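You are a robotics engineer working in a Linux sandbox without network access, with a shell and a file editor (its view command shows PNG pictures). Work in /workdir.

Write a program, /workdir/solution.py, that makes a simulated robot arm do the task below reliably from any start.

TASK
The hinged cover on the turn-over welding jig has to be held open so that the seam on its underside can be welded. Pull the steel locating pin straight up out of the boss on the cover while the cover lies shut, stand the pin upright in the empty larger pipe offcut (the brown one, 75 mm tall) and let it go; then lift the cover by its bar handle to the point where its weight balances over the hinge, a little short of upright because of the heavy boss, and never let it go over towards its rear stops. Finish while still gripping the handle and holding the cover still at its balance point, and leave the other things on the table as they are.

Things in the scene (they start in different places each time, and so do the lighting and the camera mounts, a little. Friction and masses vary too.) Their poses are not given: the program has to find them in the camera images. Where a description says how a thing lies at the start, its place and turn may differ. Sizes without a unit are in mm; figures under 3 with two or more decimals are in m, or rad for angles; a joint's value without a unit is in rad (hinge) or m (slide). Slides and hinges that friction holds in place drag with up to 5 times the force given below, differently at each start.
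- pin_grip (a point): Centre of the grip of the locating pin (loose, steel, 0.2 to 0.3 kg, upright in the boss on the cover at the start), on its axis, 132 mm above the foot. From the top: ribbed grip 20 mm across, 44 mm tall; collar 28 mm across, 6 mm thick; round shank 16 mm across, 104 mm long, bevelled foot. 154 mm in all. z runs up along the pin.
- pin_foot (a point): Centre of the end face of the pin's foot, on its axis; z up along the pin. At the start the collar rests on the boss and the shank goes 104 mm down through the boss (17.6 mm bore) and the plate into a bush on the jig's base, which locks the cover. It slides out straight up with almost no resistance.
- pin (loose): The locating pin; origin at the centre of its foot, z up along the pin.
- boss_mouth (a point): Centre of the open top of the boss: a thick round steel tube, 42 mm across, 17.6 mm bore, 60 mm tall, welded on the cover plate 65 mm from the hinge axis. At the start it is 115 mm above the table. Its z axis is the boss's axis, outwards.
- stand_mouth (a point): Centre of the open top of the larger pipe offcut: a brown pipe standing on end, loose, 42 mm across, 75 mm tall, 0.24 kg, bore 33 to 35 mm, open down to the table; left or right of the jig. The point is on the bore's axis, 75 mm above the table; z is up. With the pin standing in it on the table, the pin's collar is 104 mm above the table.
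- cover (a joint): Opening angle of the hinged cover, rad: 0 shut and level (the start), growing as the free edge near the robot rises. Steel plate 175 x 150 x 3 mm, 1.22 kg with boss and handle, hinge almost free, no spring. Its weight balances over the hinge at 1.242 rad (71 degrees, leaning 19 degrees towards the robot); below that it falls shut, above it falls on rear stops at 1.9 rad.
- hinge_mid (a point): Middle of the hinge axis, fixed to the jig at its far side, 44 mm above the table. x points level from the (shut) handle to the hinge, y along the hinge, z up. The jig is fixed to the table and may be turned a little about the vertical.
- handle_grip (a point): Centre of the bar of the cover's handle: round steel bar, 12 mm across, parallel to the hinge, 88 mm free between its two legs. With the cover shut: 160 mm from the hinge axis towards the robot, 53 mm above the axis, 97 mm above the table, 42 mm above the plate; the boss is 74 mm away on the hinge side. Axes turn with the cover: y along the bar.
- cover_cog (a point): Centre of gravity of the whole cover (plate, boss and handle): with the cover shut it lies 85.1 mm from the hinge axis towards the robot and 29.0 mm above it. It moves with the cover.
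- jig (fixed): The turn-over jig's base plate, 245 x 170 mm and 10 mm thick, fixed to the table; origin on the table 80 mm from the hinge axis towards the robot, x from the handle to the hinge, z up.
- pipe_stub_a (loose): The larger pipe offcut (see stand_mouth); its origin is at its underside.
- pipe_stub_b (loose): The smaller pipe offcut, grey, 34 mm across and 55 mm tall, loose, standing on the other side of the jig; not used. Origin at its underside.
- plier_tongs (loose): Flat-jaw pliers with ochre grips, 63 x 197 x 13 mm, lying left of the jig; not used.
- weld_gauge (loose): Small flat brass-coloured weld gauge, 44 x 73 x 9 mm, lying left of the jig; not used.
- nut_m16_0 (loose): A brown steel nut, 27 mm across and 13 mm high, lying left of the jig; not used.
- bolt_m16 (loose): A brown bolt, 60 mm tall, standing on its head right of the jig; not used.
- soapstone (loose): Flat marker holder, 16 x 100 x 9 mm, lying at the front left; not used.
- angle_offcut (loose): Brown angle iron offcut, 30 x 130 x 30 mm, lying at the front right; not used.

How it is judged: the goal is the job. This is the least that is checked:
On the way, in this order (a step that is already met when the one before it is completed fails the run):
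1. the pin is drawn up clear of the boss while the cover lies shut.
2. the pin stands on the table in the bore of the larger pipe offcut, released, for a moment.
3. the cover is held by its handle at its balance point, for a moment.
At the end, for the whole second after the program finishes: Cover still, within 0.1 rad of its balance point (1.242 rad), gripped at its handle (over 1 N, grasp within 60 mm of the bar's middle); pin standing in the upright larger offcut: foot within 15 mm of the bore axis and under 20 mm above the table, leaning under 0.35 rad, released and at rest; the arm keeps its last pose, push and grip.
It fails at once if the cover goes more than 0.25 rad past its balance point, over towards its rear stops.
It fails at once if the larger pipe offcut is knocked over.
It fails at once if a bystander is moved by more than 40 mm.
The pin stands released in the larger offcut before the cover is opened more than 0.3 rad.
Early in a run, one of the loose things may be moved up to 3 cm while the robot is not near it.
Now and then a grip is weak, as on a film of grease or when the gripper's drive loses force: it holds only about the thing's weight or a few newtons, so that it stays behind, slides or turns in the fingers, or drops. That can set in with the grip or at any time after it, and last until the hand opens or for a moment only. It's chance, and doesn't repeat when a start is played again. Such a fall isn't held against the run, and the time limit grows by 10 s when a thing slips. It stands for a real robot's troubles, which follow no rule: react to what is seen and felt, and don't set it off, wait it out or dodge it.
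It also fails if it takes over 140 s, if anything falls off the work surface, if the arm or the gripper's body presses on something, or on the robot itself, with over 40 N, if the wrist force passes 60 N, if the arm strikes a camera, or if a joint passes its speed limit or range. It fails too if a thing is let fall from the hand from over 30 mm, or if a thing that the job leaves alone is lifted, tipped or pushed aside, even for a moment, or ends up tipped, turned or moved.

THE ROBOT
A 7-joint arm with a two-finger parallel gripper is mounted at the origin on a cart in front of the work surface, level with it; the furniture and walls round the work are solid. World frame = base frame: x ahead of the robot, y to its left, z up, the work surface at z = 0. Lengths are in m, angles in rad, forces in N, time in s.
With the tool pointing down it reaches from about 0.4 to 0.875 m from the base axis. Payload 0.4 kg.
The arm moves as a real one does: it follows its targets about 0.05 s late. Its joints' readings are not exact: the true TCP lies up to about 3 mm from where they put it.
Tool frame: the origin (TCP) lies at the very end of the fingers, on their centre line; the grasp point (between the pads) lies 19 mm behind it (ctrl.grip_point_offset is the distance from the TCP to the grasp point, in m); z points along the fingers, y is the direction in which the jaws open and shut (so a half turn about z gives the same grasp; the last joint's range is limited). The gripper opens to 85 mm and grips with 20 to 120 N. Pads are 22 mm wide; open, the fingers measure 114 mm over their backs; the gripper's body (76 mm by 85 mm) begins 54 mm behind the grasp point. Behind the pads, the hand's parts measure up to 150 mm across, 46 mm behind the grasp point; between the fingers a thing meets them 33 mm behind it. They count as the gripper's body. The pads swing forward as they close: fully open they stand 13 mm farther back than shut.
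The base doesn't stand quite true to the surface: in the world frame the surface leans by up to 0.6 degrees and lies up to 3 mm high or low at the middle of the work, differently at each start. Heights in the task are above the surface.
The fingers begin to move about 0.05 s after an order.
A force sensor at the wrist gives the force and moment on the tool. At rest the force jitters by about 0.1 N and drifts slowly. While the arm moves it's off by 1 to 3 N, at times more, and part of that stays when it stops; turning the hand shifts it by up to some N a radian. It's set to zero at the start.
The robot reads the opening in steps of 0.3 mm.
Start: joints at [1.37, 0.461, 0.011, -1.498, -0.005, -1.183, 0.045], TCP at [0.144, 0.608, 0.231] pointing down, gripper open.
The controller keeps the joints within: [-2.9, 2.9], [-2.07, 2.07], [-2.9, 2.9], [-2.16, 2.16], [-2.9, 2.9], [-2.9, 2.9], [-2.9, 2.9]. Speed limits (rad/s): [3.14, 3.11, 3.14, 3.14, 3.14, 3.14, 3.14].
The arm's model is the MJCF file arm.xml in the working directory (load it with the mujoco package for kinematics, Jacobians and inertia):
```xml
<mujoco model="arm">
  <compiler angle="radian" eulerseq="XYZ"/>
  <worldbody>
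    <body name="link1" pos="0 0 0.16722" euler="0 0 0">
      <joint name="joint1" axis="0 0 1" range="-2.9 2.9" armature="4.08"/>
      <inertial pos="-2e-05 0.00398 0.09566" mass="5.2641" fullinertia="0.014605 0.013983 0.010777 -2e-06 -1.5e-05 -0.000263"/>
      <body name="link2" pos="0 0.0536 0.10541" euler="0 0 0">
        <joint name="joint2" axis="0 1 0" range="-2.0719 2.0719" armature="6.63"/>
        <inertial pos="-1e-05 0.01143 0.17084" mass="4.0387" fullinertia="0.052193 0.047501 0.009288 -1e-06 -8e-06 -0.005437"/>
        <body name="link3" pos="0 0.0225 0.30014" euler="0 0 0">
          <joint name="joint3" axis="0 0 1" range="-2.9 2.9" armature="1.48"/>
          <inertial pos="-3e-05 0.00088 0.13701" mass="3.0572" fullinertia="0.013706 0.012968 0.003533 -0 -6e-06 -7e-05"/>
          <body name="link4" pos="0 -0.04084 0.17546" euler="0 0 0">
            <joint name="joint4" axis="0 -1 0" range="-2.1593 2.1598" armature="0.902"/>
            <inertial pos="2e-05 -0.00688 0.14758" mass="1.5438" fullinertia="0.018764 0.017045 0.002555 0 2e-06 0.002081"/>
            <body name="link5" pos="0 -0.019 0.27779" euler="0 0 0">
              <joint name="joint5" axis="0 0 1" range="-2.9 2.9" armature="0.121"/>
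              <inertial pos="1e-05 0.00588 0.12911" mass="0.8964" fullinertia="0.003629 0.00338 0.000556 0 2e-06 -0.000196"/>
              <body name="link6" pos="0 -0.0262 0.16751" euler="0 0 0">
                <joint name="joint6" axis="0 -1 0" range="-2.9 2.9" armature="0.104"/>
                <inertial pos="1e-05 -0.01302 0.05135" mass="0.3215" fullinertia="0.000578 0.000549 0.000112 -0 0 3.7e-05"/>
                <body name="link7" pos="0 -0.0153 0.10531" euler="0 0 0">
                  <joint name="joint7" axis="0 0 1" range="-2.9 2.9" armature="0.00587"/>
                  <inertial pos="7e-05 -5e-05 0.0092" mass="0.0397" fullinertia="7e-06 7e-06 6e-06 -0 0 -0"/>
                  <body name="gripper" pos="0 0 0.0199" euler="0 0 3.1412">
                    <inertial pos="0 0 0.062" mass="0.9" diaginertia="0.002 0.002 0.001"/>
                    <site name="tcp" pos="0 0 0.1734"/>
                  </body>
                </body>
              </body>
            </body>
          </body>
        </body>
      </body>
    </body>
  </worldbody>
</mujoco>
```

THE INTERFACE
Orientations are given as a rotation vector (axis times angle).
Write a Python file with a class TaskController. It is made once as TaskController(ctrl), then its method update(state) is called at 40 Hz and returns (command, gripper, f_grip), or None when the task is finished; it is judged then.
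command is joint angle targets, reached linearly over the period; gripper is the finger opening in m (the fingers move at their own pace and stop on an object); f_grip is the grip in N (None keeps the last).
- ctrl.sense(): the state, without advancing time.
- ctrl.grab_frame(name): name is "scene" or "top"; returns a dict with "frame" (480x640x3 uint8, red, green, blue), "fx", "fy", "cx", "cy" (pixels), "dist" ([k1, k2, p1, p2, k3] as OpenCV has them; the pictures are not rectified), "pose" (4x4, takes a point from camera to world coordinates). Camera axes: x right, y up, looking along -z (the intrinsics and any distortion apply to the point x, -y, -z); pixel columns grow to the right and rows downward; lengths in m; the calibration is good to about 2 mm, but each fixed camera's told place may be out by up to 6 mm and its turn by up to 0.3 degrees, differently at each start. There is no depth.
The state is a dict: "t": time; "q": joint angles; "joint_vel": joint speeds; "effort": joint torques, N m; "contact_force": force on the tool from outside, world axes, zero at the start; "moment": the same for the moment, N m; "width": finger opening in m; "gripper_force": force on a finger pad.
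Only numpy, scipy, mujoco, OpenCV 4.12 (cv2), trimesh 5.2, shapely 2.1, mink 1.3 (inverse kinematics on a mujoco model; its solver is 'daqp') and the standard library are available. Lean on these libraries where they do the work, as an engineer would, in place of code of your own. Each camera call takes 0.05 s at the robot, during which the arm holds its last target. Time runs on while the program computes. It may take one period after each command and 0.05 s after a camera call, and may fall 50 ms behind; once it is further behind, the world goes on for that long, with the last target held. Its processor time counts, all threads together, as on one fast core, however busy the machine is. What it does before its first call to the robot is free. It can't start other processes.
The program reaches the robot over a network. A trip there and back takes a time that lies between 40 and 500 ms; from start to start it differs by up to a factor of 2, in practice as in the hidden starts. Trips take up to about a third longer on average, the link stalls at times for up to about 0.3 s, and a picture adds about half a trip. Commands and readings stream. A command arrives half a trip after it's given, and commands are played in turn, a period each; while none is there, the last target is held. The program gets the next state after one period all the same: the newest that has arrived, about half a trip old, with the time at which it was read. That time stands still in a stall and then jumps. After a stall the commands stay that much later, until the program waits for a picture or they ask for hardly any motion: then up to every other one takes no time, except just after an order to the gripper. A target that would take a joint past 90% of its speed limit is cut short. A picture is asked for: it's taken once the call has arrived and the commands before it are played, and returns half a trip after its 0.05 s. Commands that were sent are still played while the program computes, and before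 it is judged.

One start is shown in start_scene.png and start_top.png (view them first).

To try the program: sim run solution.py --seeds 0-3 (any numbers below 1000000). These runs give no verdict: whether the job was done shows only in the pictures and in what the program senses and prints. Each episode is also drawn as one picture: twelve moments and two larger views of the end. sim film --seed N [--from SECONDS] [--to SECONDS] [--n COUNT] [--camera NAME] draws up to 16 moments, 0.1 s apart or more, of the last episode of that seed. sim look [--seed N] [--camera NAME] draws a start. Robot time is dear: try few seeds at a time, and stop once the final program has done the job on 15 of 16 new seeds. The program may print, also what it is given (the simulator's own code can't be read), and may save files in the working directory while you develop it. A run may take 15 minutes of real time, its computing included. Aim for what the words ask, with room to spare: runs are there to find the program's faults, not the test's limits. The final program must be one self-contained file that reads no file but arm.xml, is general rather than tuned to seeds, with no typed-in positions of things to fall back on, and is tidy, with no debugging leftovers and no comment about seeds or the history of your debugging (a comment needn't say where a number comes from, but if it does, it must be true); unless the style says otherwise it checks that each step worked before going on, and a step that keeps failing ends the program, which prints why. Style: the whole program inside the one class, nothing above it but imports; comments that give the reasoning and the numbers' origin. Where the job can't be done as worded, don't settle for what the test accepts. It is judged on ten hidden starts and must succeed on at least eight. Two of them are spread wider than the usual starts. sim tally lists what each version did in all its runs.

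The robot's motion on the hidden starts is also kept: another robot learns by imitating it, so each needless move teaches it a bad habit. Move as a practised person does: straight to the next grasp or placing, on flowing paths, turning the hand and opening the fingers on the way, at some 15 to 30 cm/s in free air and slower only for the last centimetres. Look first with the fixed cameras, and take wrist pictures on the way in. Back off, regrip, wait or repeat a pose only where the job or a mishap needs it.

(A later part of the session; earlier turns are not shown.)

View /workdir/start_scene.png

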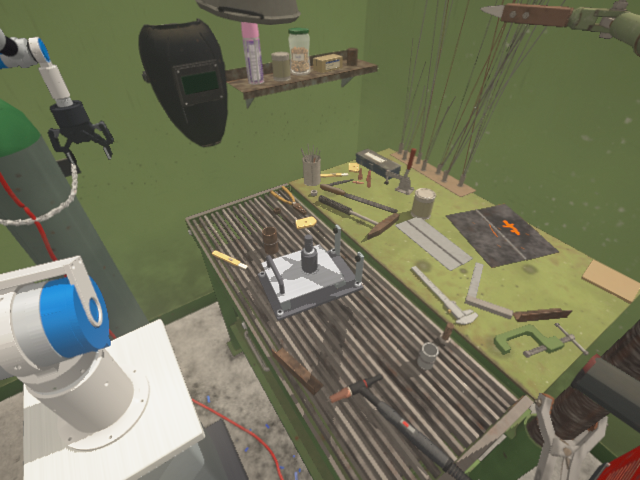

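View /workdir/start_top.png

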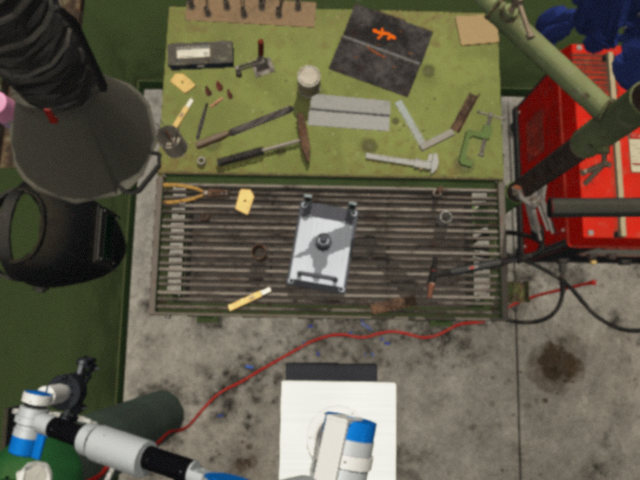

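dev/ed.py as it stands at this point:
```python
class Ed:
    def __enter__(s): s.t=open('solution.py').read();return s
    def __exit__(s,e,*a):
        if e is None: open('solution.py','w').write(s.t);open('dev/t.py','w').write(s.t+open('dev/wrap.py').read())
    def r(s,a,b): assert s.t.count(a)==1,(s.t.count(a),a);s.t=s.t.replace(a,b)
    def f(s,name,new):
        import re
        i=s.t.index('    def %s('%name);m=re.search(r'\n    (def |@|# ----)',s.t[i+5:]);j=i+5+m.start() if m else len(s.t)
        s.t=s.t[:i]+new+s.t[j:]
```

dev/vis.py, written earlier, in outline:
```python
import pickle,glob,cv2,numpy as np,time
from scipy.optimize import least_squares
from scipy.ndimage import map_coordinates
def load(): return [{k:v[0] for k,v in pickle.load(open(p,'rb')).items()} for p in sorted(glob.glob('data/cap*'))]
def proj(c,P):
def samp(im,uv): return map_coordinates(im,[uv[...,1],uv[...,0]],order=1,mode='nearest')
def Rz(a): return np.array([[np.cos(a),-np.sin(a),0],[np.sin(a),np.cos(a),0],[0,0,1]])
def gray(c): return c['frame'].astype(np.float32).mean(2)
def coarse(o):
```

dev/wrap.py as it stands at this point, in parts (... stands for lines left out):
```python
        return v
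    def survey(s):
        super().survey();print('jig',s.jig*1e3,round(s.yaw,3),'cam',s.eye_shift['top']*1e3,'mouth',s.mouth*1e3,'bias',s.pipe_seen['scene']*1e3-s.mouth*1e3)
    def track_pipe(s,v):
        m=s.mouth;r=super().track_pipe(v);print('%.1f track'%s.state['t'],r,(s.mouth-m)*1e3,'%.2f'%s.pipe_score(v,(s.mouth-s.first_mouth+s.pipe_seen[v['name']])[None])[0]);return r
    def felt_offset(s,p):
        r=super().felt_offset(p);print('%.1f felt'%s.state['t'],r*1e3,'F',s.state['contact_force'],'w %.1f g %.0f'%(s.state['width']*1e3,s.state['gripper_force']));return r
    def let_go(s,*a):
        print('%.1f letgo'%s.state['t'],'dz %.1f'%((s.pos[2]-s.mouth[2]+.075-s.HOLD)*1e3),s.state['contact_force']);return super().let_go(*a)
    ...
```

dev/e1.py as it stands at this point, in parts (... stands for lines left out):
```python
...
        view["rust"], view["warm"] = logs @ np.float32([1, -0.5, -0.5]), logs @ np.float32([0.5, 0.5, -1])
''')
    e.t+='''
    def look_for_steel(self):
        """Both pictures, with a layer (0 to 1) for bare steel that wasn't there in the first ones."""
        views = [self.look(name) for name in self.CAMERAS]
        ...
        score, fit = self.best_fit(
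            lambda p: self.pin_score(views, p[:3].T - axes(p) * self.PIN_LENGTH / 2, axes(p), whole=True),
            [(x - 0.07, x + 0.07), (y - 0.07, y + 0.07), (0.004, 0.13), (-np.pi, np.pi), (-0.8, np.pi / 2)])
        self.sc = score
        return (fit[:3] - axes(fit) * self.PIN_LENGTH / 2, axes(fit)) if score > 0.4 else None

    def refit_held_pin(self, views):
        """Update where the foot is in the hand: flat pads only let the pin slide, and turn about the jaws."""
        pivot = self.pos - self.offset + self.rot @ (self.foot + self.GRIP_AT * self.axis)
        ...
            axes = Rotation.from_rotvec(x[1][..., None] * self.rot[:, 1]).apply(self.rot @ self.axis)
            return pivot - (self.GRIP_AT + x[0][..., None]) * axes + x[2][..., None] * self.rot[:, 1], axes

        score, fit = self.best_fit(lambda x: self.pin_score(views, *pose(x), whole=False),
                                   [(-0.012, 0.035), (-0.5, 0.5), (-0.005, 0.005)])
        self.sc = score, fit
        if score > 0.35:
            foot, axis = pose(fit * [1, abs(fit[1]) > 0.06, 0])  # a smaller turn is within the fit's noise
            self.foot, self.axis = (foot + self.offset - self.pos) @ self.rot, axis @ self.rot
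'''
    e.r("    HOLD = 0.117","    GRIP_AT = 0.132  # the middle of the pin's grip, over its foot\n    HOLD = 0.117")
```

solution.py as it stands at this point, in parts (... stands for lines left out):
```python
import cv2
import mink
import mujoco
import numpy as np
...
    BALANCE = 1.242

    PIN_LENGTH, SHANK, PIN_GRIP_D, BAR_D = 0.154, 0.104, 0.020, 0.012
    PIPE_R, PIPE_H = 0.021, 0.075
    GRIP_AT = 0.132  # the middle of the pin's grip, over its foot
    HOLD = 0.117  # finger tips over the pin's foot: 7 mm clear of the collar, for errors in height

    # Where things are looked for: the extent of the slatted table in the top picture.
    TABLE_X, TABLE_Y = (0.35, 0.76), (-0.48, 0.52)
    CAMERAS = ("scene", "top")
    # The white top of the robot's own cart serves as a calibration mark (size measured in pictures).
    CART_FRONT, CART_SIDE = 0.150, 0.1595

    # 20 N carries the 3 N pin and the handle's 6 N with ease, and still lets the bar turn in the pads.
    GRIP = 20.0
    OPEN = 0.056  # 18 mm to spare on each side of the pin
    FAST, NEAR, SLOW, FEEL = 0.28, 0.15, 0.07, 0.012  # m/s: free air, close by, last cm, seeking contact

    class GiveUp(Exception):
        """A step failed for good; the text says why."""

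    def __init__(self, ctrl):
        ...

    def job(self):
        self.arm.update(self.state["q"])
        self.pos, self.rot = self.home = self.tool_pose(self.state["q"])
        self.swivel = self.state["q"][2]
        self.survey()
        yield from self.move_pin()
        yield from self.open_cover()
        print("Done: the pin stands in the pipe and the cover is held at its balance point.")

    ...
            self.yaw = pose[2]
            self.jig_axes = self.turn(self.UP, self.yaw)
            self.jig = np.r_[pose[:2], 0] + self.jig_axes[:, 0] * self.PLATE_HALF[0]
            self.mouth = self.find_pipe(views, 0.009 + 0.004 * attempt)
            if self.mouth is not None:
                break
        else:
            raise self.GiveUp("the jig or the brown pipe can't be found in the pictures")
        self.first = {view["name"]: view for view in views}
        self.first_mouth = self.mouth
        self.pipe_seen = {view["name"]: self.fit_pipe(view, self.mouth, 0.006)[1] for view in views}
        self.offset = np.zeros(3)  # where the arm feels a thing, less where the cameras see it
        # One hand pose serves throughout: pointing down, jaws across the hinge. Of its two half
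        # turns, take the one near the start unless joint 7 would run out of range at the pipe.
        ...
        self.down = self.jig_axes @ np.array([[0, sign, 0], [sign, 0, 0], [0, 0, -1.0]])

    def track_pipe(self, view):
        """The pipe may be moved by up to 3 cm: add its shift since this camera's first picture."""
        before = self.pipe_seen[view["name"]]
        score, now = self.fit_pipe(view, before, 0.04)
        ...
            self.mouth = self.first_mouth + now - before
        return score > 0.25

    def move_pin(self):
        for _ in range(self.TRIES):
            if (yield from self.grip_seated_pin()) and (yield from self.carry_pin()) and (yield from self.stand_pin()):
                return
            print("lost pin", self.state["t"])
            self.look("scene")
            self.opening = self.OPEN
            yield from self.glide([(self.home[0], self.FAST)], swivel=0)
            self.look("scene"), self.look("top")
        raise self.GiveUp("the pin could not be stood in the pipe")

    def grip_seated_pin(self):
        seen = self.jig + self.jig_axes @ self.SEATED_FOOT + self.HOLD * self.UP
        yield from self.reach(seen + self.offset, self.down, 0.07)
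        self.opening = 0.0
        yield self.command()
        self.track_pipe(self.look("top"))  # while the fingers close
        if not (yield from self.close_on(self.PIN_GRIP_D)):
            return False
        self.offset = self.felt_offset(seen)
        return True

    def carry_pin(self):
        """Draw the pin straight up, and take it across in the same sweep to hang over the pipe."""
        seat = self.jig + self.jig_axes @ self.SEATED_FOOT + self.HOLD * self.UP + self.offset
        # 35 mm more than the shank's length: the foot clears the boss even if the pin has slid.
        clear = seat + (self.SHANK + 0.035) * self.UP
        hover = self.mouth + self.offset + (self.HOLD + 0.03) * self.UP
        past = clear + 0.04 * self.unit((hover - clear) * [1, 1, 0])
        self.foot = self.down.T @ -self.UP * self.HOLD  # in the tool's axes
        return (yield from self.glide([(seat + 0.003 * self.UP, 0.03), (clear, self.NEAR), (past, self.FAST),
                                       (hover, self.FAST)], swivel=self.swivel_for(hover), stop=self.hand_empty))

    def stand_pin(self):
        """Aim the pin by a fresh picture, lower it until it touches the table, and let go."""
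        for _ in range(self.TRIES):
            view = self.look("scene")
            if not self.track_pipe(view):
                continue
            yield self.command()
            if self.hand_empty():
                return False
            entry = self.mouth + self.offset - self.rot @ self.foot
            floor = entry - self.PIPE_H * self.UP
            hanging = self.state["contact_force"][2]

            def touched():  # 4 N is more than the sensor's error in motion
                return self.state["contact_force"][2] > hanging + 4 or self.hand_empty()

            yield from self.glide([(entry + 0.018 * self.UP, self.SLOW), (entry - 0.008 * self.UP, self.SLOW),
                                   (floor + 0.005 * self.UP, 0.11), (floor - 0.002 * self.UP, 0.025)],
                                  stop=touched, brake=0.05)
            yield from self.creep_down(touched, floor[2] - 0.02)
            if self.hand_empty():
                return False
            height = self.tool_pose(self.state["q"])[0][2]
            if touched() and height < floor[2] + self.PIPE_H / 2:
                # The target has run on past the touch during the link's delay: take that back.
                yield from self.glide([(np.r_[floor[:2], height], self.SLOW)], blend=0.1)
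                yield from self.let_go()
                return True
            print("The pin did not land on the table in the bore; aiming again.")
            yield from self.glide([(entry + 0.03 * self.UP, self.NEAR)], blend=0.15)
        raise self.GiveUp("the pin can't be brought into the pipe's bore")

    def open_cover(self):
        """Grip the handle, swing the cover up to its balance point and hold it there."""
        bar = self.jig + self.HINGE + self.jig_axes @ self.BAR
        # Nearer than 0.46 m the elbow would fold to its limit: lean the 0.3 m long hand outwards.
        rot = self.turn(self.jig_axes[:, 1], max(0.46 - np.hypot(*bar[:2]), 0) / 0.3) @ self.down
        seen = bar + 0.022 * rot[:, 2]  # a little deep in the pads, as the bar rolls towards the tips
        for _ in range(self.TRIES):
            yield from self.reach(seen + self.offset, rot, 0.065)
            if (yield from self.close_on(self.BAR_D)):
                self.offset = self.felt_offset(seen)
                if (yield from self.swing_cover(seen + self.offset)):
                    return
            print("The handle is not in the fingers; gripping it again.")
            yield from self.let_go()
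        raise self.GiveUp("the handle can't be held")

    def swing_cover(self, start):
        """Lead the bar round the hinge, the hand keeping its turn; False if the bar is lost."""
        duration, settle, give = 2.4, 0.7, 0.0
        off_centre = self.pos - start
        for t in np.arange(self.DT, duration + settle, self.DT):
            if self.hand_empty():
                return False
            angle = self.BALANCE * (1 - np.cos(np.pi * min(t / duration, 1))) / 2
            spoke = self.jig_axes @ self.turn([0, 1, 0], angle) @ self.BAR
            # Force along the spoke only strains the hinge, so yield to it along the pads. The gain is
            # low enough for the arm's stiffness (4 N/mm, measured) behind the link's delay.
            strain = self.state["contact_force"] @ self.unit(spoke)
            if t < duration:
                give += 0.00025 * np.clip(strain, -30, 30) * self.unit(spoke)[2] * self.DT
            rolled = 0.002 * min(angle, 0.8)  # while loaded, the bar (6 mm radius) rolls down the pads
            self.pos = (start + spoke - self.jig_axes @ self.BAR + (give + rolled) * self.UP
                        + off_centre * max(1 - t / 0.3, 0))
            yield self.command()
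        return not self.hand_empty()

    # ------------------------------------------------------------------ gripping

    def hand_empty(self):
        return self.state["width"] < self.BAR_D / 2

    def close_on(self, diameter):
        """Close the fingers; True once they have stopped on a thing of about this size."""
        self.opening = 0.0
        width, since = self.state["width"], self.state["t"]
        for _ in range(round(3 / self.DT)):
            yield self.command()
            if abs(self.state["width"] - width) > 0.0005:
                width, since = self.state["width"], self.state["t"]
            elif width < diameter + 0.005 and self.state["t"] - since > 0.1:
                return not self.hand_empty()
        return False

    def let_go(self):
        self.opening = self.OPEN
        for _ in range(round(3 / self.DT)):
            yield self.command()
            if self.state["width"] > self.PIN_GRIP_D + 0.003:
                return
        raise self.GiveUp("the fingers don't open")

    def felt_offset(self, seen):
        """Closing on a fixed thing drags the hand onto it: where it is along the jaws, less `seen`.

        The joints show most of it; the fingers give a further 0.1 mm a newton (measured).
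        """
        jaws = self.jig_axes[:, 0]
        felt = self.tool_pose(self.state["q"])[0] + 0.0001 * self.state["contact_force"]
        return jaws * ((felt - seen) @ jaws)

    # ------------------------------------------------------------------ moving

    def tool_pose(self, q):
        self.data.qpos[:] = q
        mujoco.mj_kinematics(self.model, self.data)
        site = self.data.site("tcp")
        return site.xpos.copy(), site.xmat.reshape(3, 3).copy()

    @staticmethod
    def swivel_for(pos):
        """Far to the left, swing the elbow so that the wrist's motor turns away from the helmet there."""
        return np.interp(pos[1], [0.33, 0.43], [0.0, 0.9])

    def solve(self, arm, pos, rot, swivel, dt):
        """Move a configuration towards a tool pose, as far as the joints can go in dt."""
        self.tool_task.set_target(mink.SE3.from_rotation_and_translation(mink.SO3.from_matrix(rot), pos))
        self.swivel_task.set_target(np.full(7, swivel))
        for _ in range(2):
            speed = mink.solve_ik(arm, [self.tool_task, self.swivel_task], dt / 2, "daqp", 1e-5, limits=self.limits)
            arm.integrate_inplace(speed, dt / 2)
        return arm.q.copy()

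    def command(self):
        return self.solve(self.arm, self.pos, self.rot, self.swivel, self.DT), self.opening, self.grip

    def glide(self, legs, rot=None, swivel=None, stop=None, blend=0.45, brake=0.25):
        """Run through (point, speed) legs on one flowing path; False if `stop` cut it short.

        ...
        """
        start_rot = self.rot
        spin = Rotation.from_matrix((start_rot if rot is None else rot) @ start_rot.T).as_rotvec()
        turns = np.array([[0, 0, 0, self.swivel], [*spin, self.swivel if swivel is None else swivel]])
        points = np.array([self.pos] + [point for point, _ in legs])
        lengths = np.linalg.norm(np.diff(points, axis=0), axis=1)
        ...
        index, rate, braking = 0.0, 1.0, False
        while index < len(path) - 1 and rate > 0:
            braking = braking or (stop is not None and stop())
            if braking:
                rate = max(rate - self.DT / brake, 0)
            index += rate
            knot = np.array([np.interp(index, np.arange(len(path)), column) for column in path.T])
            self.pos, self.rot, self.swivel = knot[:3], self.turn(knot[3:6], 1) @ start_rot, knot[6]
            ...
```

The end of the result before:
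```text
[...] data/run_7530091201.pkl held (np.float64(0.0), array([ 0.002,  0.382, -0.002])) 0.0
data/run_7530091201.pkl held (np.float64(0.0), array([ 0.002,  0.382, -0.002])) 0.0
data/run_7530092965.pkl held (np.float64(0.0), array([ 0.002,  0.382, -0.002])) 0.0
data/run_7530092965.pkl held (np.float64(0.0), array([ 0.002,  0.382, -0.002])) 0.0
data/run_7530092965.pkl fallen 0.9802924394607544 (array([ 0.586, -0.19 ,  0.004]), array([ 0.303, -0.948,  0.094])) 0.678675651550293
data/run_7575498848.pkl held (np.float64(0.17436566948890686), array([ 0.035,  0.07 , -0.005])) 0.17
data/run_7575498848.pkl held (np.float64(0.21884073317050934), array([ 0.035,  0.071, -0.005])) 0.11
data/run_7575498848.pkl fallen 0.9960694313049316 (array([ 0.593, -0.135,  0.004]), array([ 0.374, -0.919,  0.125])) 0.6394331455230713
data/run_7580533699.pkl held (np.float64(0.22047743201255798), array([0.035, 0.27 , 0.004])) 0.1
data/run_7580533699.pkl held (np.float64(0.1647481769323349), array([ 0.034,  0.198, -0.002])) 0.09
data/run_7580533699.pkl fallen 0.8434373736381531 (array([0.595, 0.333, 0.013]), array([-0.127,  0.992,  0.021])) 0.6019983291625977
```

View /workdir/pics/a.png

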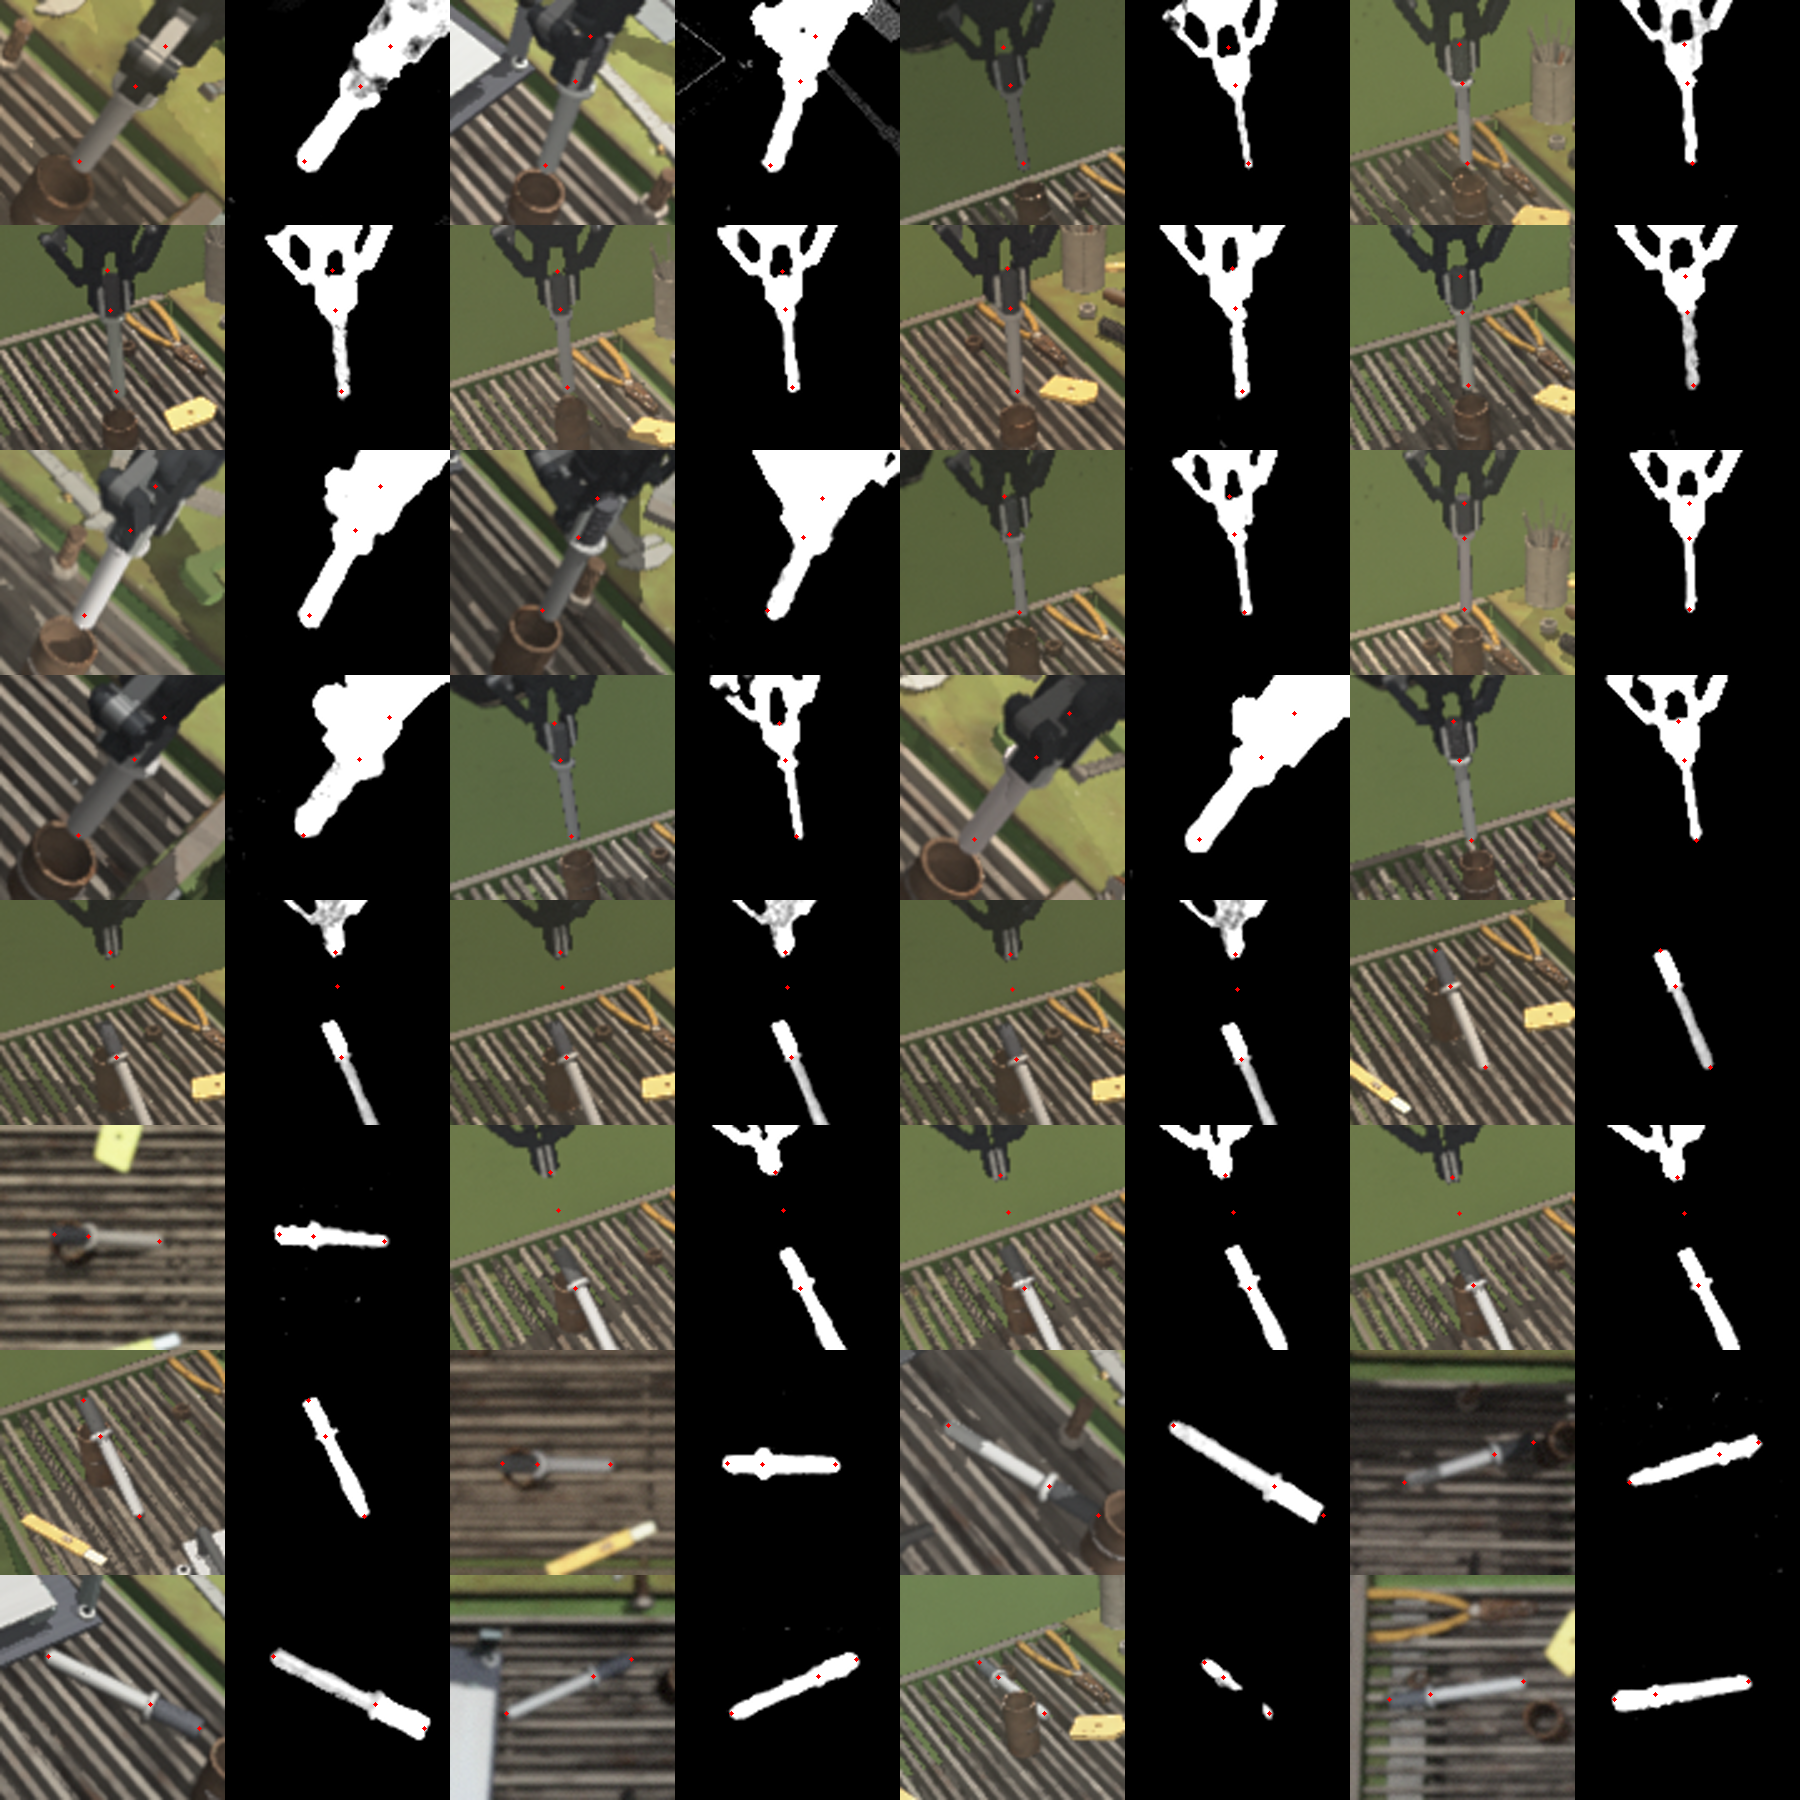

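```bash
cd /workdir; cat > dev/e1.py <<'E'
from ed import Ed
with Ed() as e:
    i=e.t.index('    def move_pin');j=e.t.index('    def open_cover')
    e.t=e.t[:i]+'''    def move_pin(self):
        """Bring the pin from the boss into the pipe, and fetch it again wherever a slip leaves it."""
        fallen = None
        for _ in range(self.TRIES):
            self.left_in_boss = False
            if fallen is None:
                landed = yield from self.draw_pin()
            else:
                landed = False
                yield from self.pick_up_pin(*fallen)
            for attempt in range(self.TRIES):
                if not (landed or self.hand_empty()):
                    landed = yield from self.aim_pin(attempt)
            if landed:
                yield from self.let_go()
                return
            if not self.hand_empty():
                raise self.GiveUp("the pin won't go into the pipe's bore")
            if self.left_in_boss:
                print("The pin slipped and stayed in the boss; gripping it again.")
                continue
            print("The pin is not in the fingers; looking for it.")
            fallen = yield from self.search_pin()
            if fallen is not None and self.stands_in_pipe(*fallen):
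                return
        raise self.GiveUp("the pin keeps escaping the fingers")

    def draw_pin(self):
        """Grip the pin, draw it straight up and take it into the pipe in one sweep; True if it landed."""
        seen = self.jig + self.jig_axes @ self.SEATED_FOOT + self.HOLD * self.UP
        yield from self.reach(seen + self.offset, self.down)
        self.opening = 0.0
        yield self.command()
        self.track_pipe(self.look("top"))  # while the fingers close
        if not (yield from self.close_on(self.PIN_GRIP_D)):
            return False
        self.offset = self.felt_offset(seen)
        self.foot, self.axis = self.HOLD * self.UP, -self.UP  # the pin in the tool's axes
        seat = seen + self.offset
        # 35 mm more than the shank's length: the foot clears the boss even if the pin has slid.
        clear = seat + (self.SHANK + 0.035) * self.UP
        hover = self.entry() + self.HOVER * self.UP
        past = clear + 0.04 * self.unit((hover - clear) * [1, 1, 0])
        legs = [(seat + 0.003 * self.UP, 0.03), (clear, self.NEAR), (past, self.FAST), (hover, self.FAST)]
        pad_forces = []

        def slipped():
            at = self.tool_pose(self.state["q"])[0]
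            away = np.linalg.norm((at - seat)[:2])
            if self.hand_empty():
                self.left_in_boss |= away < 0.01 and at[2] < clear[2] - 0.005
                return True
            # Clear of the boss the pads' force is steady to 0.1 N; a 10 mm slide changed it by 1 N.
            if away > 0.02:
                pad_forces.append(self.state["gripper_force"])
            return len(pad_forces) > 1 and np.ptp(pad_forces) > 0.6 and self.pos[2] > hover[2] - 0.015

        # A pipe that hasn't been seen to shift may still be moved, so it gets another look first.
        if np.linalg.norm(self.mouth - self.first_mouth) < 0.005:
            yield from self.glide(legs, stop=slipped)
            return False
        return (yield from self.lower_pin(legs, self.SLOW, -self.PIN_WEIGHT, slipped))

    def entry(self):
        """The tool position that puts the pin's foot in the middle of the pipe's mouth."""
        return self.mouth + self.offset - self.rot @ self.foot

    def lower_pin(self, legs, rim_speed, hanging, slipped):
        """Follow `legs`, then sink into the pipe until the pin touches; True if that is on the table.

        `hanging` is the upward force at the wrist while the pin hangs free.
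        """
        entry = self.entry()
        floor = entry - self.PIPE_H * self.UP
        touches = []

        def touched():  # 4 N for three periods is more than the sensor's error in motion
            at = self.tool_pose(self.state["q"])[0]
            if np.linalg.norm((at - entry)[:2]) < 0.02 and self.state["contact_force"][2] > hanging + 4:
                touches.append(at[2])
            elif len(touches) < 3:
                touches.clear()
            return len(touches) >= 3 or self.hand_empty()

        # A touch takes about 0.7 s to answer, so the last 25 mm, where a slid pin would land, go slowly.
        legs = legs + [(entry + 0.012 * self.UP, self.SLOW), (entry - 0.008 * self.UP, rim_speed),
                       (floor + 0.023 * self.UP, 0.11), (floor - 0.002 * self.UP, 0.02)]
        if (yield from self.glide(legs, stop=lambda: slipped() or touched())):
            yield from self.creep_down(touched, floor[2] - 0.03)
        if len(touches) < 3 or self.hand_empty():
            return False
        # The target has run on past the touch in the meantime: take that back.
        yield from self.glide([(np.r_[floor[:2], touches[2]], self.NEAR)], blend=0.1)
        return touches[2] < floor[2] + 0.04

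'''+e.t[j:]
    e.f('open_cover','''    def handle_grasp(self):
        """The tool pose for the shut cover's handle, as the cameras see it."""
        bar = self.jig + self.HINGE + self.jig_axes @ self.BAR
        # Nearer than 0.46 m the elbow folds close to its limit: lean the 0.3 m long hand outwards.
        rot = self.turn(self.jig_axes[:, 1], max(0.46 - np.hypot(*bar[:2]), 0) / 0.3) @ self.down
        return bar + 0.022 * rot[:, 2], rot  # a little deep in the pads, as the bar rolls towards the tips

    def open_cover(self):
        """Grip the handle, swing the cover up to its balance point and hold it there."""
        seen, rot = self.handle_grasp()
        for _ in range(self.TRIES):
            yield from self.reach(seen + self.offset, rot)
            if (yield from self.close_on(self.BAR_D)):
                self.offset = self.felt_offset(seen)
                if (yield from self.swing_cover(seen + self.offset)):
                    return
            print("The handle is not in the fingers; gripping it again.")
            yield from self.let_go()
        raise self.GiveUp("the handle can't be held")
''')
    e.r('''            yield self.command()
        return not self.hand_empty()
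''','''            yield self.command()
        # At the balance point the bar is right over the hinge, 169 mm up, so 6 mm is 0.035 rad.
        if not (yield from self.wait_for(lambda: abs(self.felt_offset(self.pos) @ self.jig_axes[:, 0]) < 0.006
                                         and np.abs(self.state["joint_vel"]).max() < 0.02)):
            raise self.GiveUp("the cover doesn't come to rest at its balance point")
        if self.state["gripper_force"] < self.GRIP / 3 and not self.hand_empty():
            print("The grip on the handle is weak; renewing it.")
            self.opening = self.BAR_D + 0.006  # the balanced cover stays caged between the pads
            yield from self.wait_for(lambda: self.state["width"] > self.BAR_D + 0.004)
            yield from self.close_on(self.BAR_D)
        return not self.hand_empty()

    # ------------------------------------------------------------------ mishaps with the pin

    def aim_pin(self, attempt):
        """Hold the pin firmly over the pipe, look at both, and lower it with care; True if it landed."""
        self.grip = self.FIRM_GRIP
        yield from self.glide([(self.entry() + (self.HOVER + 0.005) * self.UP, self.NEAR)], stop=self.hand_empty)
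        view = self.look_for_steel("scene")
        yield self.command()
        if self.hand_empty() or not self.track_pipe(view):
            return False
        # One view gives the pin's turn to about 0.1 rad: heed a smaller one only after a miss.
        self.refit_held_pin(view, 0.12 if attempt == 0 else 0.0)
        legs = [(self.entry() + self.HOVER * self.UP, self.SLOW)]
        return (yield from self.lower_pin(legs, self.FEEL, self.state["contact_force"][2], self.hand_empty))

    def search_pin(self):
        """Find a dropped pin. From the start pose, the arm and its shadows are as in the first pictures."""
        self.opening = self.OPEN
        yield from self.glide([(self.clear_above(self.pos, self.rot), self.NEAR), (self.DOORWAY, self.FAST)], self.down)
        yield from self.glide([(self.home[0], self.FAST)])
        views = [self.look_for_steel(name) for name in self.CAMERAS]
        # The pin may have shoved the pipe. If it hides the pipe instead, the last place stands.
        mouth = self.find_pipe(views, 0.009)
        if mouth is not None and np.linalg.norm(mouth - self.mouth) < 0.06:
            self.note_pipe(views, mouth)
        yield from self.glide([(self.DOORWAY, self.FAST)])
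        return self.find_fallen_pin(views)

    def stands_in_pipe(self, foot, axis):
        return axis[2] > 0.9 and np.linalg.norm(foot + self.PIPE_H * axis - self.mouth) < self.PIPE_R + 0.004

    def pick_up_pin(self, foot, axis):
        """Take a fallen pin by its grip and turn it upright on the way to the pipe."""
        above, grasp, lifted, hover = self.plan_pick_up(foot, axis)
        self.opening, self.grip = 0.04, self.FIRM_GRIP
        yield from self.glide([(above[0], self.FAST)], above[1])
        yield from self.glide([(grasp[0] + 0.02 * self.UP, self.NEAR), (grasp[0], 0.04)])
        if (yield from self.close_on(self.PIN_GRIP_D)):
            legs = [(grasp[0] + 0.02 * self.UP, self.SLOW), (lifted[0], self.NEAR)]
            if (yield from self.glide(legs, stop=self.hand_empty)):
                yield from self.glide([(hover[0], self.NEAR)], hover[1], stop=self.hand_empty)

    def plan_pick_up(self, foot, axis):
        """Tool poses that pick the pin up and leave the arm a way on to the pipe and the handle.

        The more the hand leans over the pin's head when picking, the less it leans at the pipe.
        """
        jaws = self.unit(np.cross(self.UP, axis))
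        slant = np.arccos(axis[2])
        grip = foot + self.GRIP_AT * axis
        height = grip[2] - (self.mouth[2] - self.PIPE_H)
        handle, handle_rot = self.handle_grasp()
        leans = np.unique(np.minimum([-0.15, 0.0, 0.25, 0.5, 0.75], slant))[::-1]
        spins = sorted(np.arange(-5, 7) * np.pi / 6, key=abs)
        for lean, sign in itertools.product(leans, (1, -1)):
            fingers = self.turn(jaws, lean) @ -self.UP
            rot = np.column_stack([np.cross(sign * jaws, fingers), sign * jaws, fingers])
            # As deep as keeps the corner of the 22 mm wide pads 3 mm off the table.
            depth = min(0.014, (height - 0.003 - 0.011 * abs(np.sin(lean))) / np.cos(lean))
            grasp = grip + self.offset + depth * fingers
            self.foot, self.axis = (foot + self.offset - grasp) @ rot, axis @ rot
            # High enough for the foot to stay over the pipe's rim as it swings down.
            lifted = grasp + max(0.12 + 0.08 * np.sin(slant) ** 2 - foot[2], 0.08) * self.UP
            pick = [(lifted, rot), (grasp, rot), (lifted, rot)]
            q = self.rehearse(self.arm.q, pick)
            for spin in spins if q is not None else []:
                upright = self.turn(self.UP, spin) @ self.turn(jaws, -slant) @ rot
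                entry = self.mouth + self.offset - upright @ self.foot
                place = [(entry + (self.HOVER + 0.005) * self.UP, upright), (entry - self.PIPE_H * self.UP, upright),
                         (self.clear_above(entry, upright), upright), (handle + self.APPROACH * self.UP, handle_rot)]
                end = self.rehearse(q, place)
                if end is not None and abs(end[4]) < 1:  # the wrist must not end up flipped
                    return pick + place[:1]
        raise self.GiveUp("the pin fell where the arm can't pick it up and stand it upright")

    def rehearse(self, q, poses):
        """Run the model through tool poses; the last joint angles, or None if the way is barred."""
        arm = mink.Configuration(self.model, q)
        for pos, rot in poses:
            start, start_rot = self.tool_pose(q)
            swivels = [q[2], self.swivel_for(pos)]
            spin = Rotation.from_matrix(rot @ start_rot.T).as_rotvec()
            count = int(max(np.linalg.norm(pos - start) / 0.025, np.linalg.norm(spin) / 0.08, np.ptp(swivels) / 0.08))
            for share in np.linspace(0, 1, count + 2)[1:]:
                goal, goal_rot = start + share * (pos - start), self.turn(spin, share) @ start_rot
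                q = self.solve(arm, goal, goal_rot, np.interp(share, [0, 1], swivels), 0.1)
                at, at_rot = self.tool_pose(q)
                if np.linalg.norm(at - goal) > 0.003 or np.linalg.norm(at_rot - goal_rot) > 0.03 or self.collides(q):
                    return None
        return q

    def collides(self, q):
        """A coarse test, with the arm as a string of balls and the surroundings as boxes."""
        tcp, rot = self.tool_pose(q)
        elbow, wrist = self.data.body("link4").xpos, self.data.body("link6").xpos
        motor = wrist + 0.05 * self.data.body("link5").xmat.reshape(3, 3)[:, 1]
        balls = [(tcp + rot @ [0, side * y, -back], radius) for side in (1, -1) for y, back, radius in self.HAND_BALLS]
        balls += [(point, 0.05) for point in np.linspace(wrist, elbow, 7)] + [(motor, 0.05), (elbow, 0.11)]
        centres, radii = map(np.array, zip(*balls))
        in_jig = (centres - self.jig) @ self.jig_axes
        pipe = [[-self.PIPE_R, -self.PIPE_R, -1], [self.PIPE_R, self.PIPE_R, 0]]
        tests = [(centres, box) for box in self.KEEP_OUT] + [(in_jig, box) for box in self.JIG_BOXES]
        return any((np.linalg.norm(points - np.clip(points, *box), axis=1) < radii).any()
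                   for points, box in tests + [(centres - self.mouth, pipe)])
''')
    e.r("import cv2\n","import itertools\n\nimport cv2\n")
    e.r('''        self.first_mouth = self.mouth
        self.pipe_seen = {view["name"]: self.fit_pipe(view, self.mouth, 0.006)[1] for view in views}
''','''        self.note_pipe(views, mouth)
''')
    e.r('''self.mouth = self.find_pipe(views, 0.009 + 0.004 * attempt)
            if self.mouth is''','''mouth = self.find_pipe(views, 0.009 + 0.004 * attempt)
            if mouth is''')
    e.r('''    def track_pipe(''','''    def note_pipe(self, views, mouth):
        """Keep the pipe's place, and where each camera alone puts it, to measure later shifts from."""
        self.mouth = self.first_mouth = mouth
        self.pipe_seen = {view["name"]: self.fit_pipe(view, mouth, 0.006)[1] for view in views}

    def track_pipe(''')
    e.r("since this camera's first picture","as this camera sees it")
    e.r("self.pos, self.rot = self.home = self.tool_pose(self.state[\"q\"])\n        self.swivel = self.state[\"q\"][2]","self.pos, self.rot = self.tool_pose(self.state[\"q\"])\n        self.home, self.swivel = self.pos, self.state[\"q\"][2]")
    e.r("self.home[0]","self.home")
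    e.f('let_go','''    def let_go(self):
        self.opening = self.OPEN
        if not (yield from self.wait_for(lambda: self.state["width"] > self.PIN_GRIP_D + 0.003)):
            raise self.GiveUp("the fingers don't open")
''')
    e.r('''                return not self.hand_empty()
        return False
''','''                return not self.hand_empty()
        raise self.GiveUp("the fingers are blocked by something too wide")
''')
    e.r('''    def glide(self, legs, rot=None, swivel=None, stop=None, blend=0.45, brake=0.25):''','''    def wait_for(self, condition):
        """Hold the pose for up to 3 s; whether the condition came true."""
        for _ in range(round(3 / self.DT)):
            yield self.command()
            if condition():
                return True
        return False

    def glide(self, legs, rot=None, stop=None, blend=0.45):''')
    e.r("self.swivel if swivel is None else swivel","self.swivel_for(legs[-1][0])")
    e.r('''            if braking:
                rate = max(rate - self.DT / brake, 0)
''','''            if braking:  # at 1.2 m/s^2 or 4 rad/s^2
                step = np.linalg.norm((path[int(index) + 1] - path[int(index)]) * [1, 1, 1, 0.3, 0.3, 0.3, 0.3])
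                rate = max(rate - 1.2 * self.DT ** 2 / max(step, 1e-9), 0)
''')
    e.f('reach','''    def clear_above(self, pos, rot):
        """The point over `pos` from which the hand, however it leans, passes over a standing pin."""
        return np.r_[pos[:2], max(pos[2], self.PIN_LENGTH + 0.03 + 0.06 * np.hypot(*rot[:2, 2]))]

    def reach(self, goal, rot):
        """Come down on a grasp from above, first rising clear of a pin just let go."""
        self.opening, self.grip = self.OPEN, self.GRIP
        yield from self.glide([(self.clear_above(self.pos, self.rot), self.NEAR),
                               (goal + self.APPROACH * self.UP, self.FAST),
                               (goal + 0.02 * self.UP, self.NEAR), (goal, self.SLOW)], rot)
''')
    e.f('look_for_steel','''    def look_for_steel(self, name):
        """A picture with a layer (0 to 1) for bare steel that wasn't there in the first one.

        Such a pixel has changed by more than the noise, and is less warm in colour than the table.
        """
        view, first = self.look(name), self.first[name]
        warm, warm_before = (cv2.GaussianBlur(v["warm"], (0, 0), 0.7) for v in (view, first))
        table = np.median(self.sample(first, "warm", self.table_grid(0.01, 0.0)))
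        change = np.maximum((warm_before - warm) / 0.05, np.abs(view["grey"] - first["grey"]) / 10)
        view["steel"] = np.clip(change - 0.7, 0, 1) * np.clip((table - warm) / 0.05 - 0.7, 0, 1)
        return view
''')
    e.r('''        self.sc = score
        return (fit[:3] - axes(fit) * self.PIN_LENGTH / 2, axes(fit)) if score > 0.4 else None
''','''        if score < 0.4:
            return None
        table = self.mouth[2] - self.PIPE_H
        if fit[2] < table + 0.018:  # lying on its foot and collar: their sizes give height and slope better
            fit[2], fit[4] = table + 0.0124, 0.058
        return fit[:3] - axes(fit) * self.PIN_LENGTH / 2, axes(fit)
''')
    e.r("def refit_held_pin(self, views)","def refit_held_pin(self, view, least_turn)")
    e.r("self.pin_score(views, *pose(x)","self.pin_score([view], *pose(x)")
    e.r('''        self.sc = score, fit
        if score > 0.35:
            foot, axis = pose(fit * [1, abs(fit[1]) > 0.06, 0])  # a smaller turn is within the fit's noise
''','''        if score > 0.5:
            foot, axis = pose(fit * [fit[0] > 0, abs(fit[1]) > least_turn, 0])  # it doesn't slide upwards
''')
    e.r('''    PIPE_R, PIPE_H = 0.021, 0.075
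''','''    PIN_WEIGHT = 2.5
    PIPE_R, PIPE_H = 0.021, 0.075
''')
    e.r('''
    # Where things are looked for''','''    APPROACH = 0.07  # a grasp is entered from this far above: 33 mm over the top of the pin
    HOVER = 0.03  # the foot arrives this far over the pipe; higher, the wrist nears the fume hood

    # Where things are looked for''')
    e.r('''    GRIP = 20.0
''','''    GRIP = 20.0
    FIRM_GRIP = 60.0  # for a pin that has slid, or that is held crosswise and pries at the pads
''')
    e.r('''
    class GiveUp''','''
    # Only for fetching a dropped pin. The booth's fittings were measured roughly in the pictures.
    DOORWAY = np.array([0.44, 0.22, 0.25])  # between the table and the start pose, clear of the helmet
    KEEP_OUT = [[[0.33, -1, -1], [2, 1, -0.008]],  # table, less the slack of the balls at the finger tips
                [[0.74, -1, -1], [2, 1, 0.1]],  # tools on the rear bench
                [[0.38, 0.5, 0.2], [2, 1, 0.6]],  # helmet and shelf
                [[0.53, 0.39, 0.575], [2, 1, 2]],  # fume hood
                [[-1, 0.66, -1], [2, 1, 2]],  # left wall
                [[-1, -1, -1], [2, -0.52, 2]],  # welding set and posts on the right
                [[0.13, -0.6, 0.58], [0.33, -0.4, 0.78]],  # scene camera
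                [[-1, -0.17, -1], [0.2, 0.17, 0.05]]]  # cart
    JIG_BOXES = [[[-0.2, -0.085, -1], [0.045, 0.085, 0.055]],  # base and cover
                 [[-0.087, -0.022, 0], [-0.043, 0.022, 0.117]],  # boss
                 [[-0.167, -0.057, 0], [-0.153, 0.057, 0.105]],  # handle
                 [[0.015, -0.075, 0], [0.05, 0.075, 0.115]]]  # rear stops
    HAND_BALLS = [(0.027, 0.012, 0.015), (0.03, 0.035, 0.018), (0.045, 0.065, 0.024), (0.03, 0.09, 0.035),
                  (0, 0.115, 0.045), (0, 0.16, 0.048), (0, 0.23, 0.04)]  # (sideways, behind the TCP, radius)

    class GiveUp''')
    e.r("duration, settle, give = 2.4, 0.7, 0.0","duration, give = 2.4, 0.0")
    e.r("np.arange(self.DT, duration + settle, self.DT)","np.linspace(self.DT, duration, round(duration / self.DT))")
    e.r("min(t / duration, 1)","t / duration")
    e.r('''            if t < duration:
                give +=''','''            give +=''')
E
sed -i "s/r=super().felt_offset(p);print(/r=super().felt_offset(p);p is s.pos or print(/" dev/wrap.py
cat >> dev/wrap.py <<'E'
    def refit_held_pin(s,*a):
        f=s.foot;super().refit_held_pin(*a);print('%.1f refit'%s.state['t'],s.rot@(s.foot-f)*1e3,'handz',s.rot[:,2])
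    def find_fallen_pin(s,v):
        r=super().find_fallen_pin(v);print('fallen',r and (r[0]*1e3,r[1]*100),'mouth',s.mouth*1e3);return r
E
python dev/e1.py; cat > dev/c9.py <<'E'
import sys,time;sys.path[:0]=['dev','.']
from vis import load,np
from solution import TaskController as T
np.set_printoptions(precision=2,suppress=True,linewidth=200)
class C:
    def __init__(s,o): s.o=o
    def grab_frame(s,n): return s.o[n]
rg=np.random.default_rng(0)
for o in load():
    t=T(C(o));t.survey();t.arm.update(np.array([.6,.46,0,-1.5,0,-1.18,-1]));t.swivel=0;t.pos=t.DOORWAY;t.rot=t.down
    for _ in range(100):t.command()
    for k in range(2):
        s=np.sign(t.mouth[1]-t.jig[1]);h=s*np.pi/2+rg.normal()*.4;el=(.058,.83)[k];a=np.array([np.cos(h)*np.cos(el),np.sin(h)*np.cos(el),np.sin(el)])
        f=t.mouth*[1,1,0]+[0,0,.008]+(-.085*np.array([np.cos(h),np.sin(h),0]) if k else -.13*a*[1,1,0]+rg.choice([-1,1])*.075*np.cross(a,t.UP))
        b=time.time()
        try: r=t.plan_pick_up(f,a);r=r[1][1][:,2],r[3][1][:,2]
        except t.GiveUp: r=None
        print(f+.13*a,a,r,round(time.time()-b,1))
E
python dev/c9.py
```

```text
[0.61 0.24 0.02] [-0.05  1.    0.06] None 0.1
[0.54 0.23 0.1 ] [-0.17  0.65  0.74] (array([ 0.17, -0.65, -0.74]), array([ 0., -0., -1.])) 0.1
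[ 0.62 -0.33  0.02] [ 0.04 -1.    0.06] None 0.2
[ 0.55 -0.34  0.1 ] [-0.14 -0.66  0.74] (array([ 0.1 ,  0.47, -0.88]), array([-0.05, -0.23, -0.97])) 0.1
[ 0.54 -0.38  0.02] [ 0.14 -0.99  0.06] None 0.2
[ 0.61 -0.37  0.1 ] [ 0.25 -0.63  0.74] (array([-0.09,  0.23, -0.97]), array([ 0.17, -0.44, -0.88])) 0.1
[ 0.56 -0.27  0.02] [-0.28 -0.96  0.06] None 0.1
[ 0.63 -0.3   0.1 ] [-0.33 -0.59  0.74] (array([ 0.33,  0.59, -0.74]), array([-0.,  0., -1.])) 0.0
[ 0.51 -0.27  0.02] [-0.25 -0.97  0.06] None 0.1
[ 0.58 -0.29  0.1 ] [-0.54 -0.4   0.74] (array([ 0.54,  0.4 , -0.74]), array([-0.,  0., -1.])) 0.0
[0.43 0.25 0.02] [0.09 0.99 0.06] None 0.1
[0.51 0.25 0.1 ] [0.32 0.59 0.74] (array([-0.32, -0.59, -0.74]), array([-0., -0., -1.])) 0.1
[ 0.68 -0.33  0.02] [-0.29 -0.96  0.06] None 0.1
[ 0.61 -0.31  0.1 ] [-0.09 -0.67  0.74] (array([ 0.06,  0.48, -0.88]), array([-0.03, -0.24, -0.97])) 0.1
[0.61 0.42 0.02] [-0.16  0.98  0.06] None 0.1
[0.53 0.41 0.1 ] [-0.27  0.62  0.74] None 0.1
[ 0.65 -0.4   0.02] [-0.05 -1.    0.06] None 0.1
[ 0.58 -0.4   0.1 ] [-0.18 -0.65  0.74] (array([ 0.07,  0.24, -0.97]), array([-0.12, -0.45, -0.88])) 0.1
[ 0.65 -0.23  0.02] [ 0.14 -0.99  0.06] None 0.2
[ 0.57 -0.24  0.1 ] [ 0.24 -0.63  0.74] (array([-0.24,  0.63, -0.74]), array([ 0.,  0., -1.])) 0.0
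[0.43 0.32 0.02] [-0.04  1.    0.06] None 0.1
[0.51 0.32 0.1 ] [0.24 0.63 0.74] (array([ 0.,  0., -1.]), array([ 0.24,  0.63, -0.74])) 0.1
[0.64 0.3  0.02] [0.18 0.98 0.06] None 0.1
[0.57 0.32 0.1 ] [-0.06  0.67  0.74] (array([-0.01,  0.15, -0.99]), array([-0.07,  0.77, -0.63])) 0.1
[0.6  0.38 0.02] [0.39 0.92 0.06] None 0.1
[0.54 0.42 0.1 ] [0.04 0.67 0.74] None 0.1
[0.42 0.25 0.02] [-0.21  0.98  0.06] None 0.1
[0.5  0.27 0.1 ] [-0.06  0.67  0.74] (array([ 0.04, -0.48, -0.88]), array([-0.02,  0.24, -0.97])) 0.1
[0.47 0.27 0.02] [-0.14  0.99  0.06] None 0.1
[0.55 0.29 0.1 ] [0.03 0.67 0.74] (array([-0.01, -0.25, -0.97]), array([ 0.02,  0.47, -0.88])) 0.1
[0.53 0.23 0.02] [-0.31  0.95  0.06] None 0.1
[0.6  0.26 0.1 ] [-0.38  0.56  0.74] (array([ 0.38, -0.56, -0.74]), array([ 0.,  0., -1.])) 0.0
```

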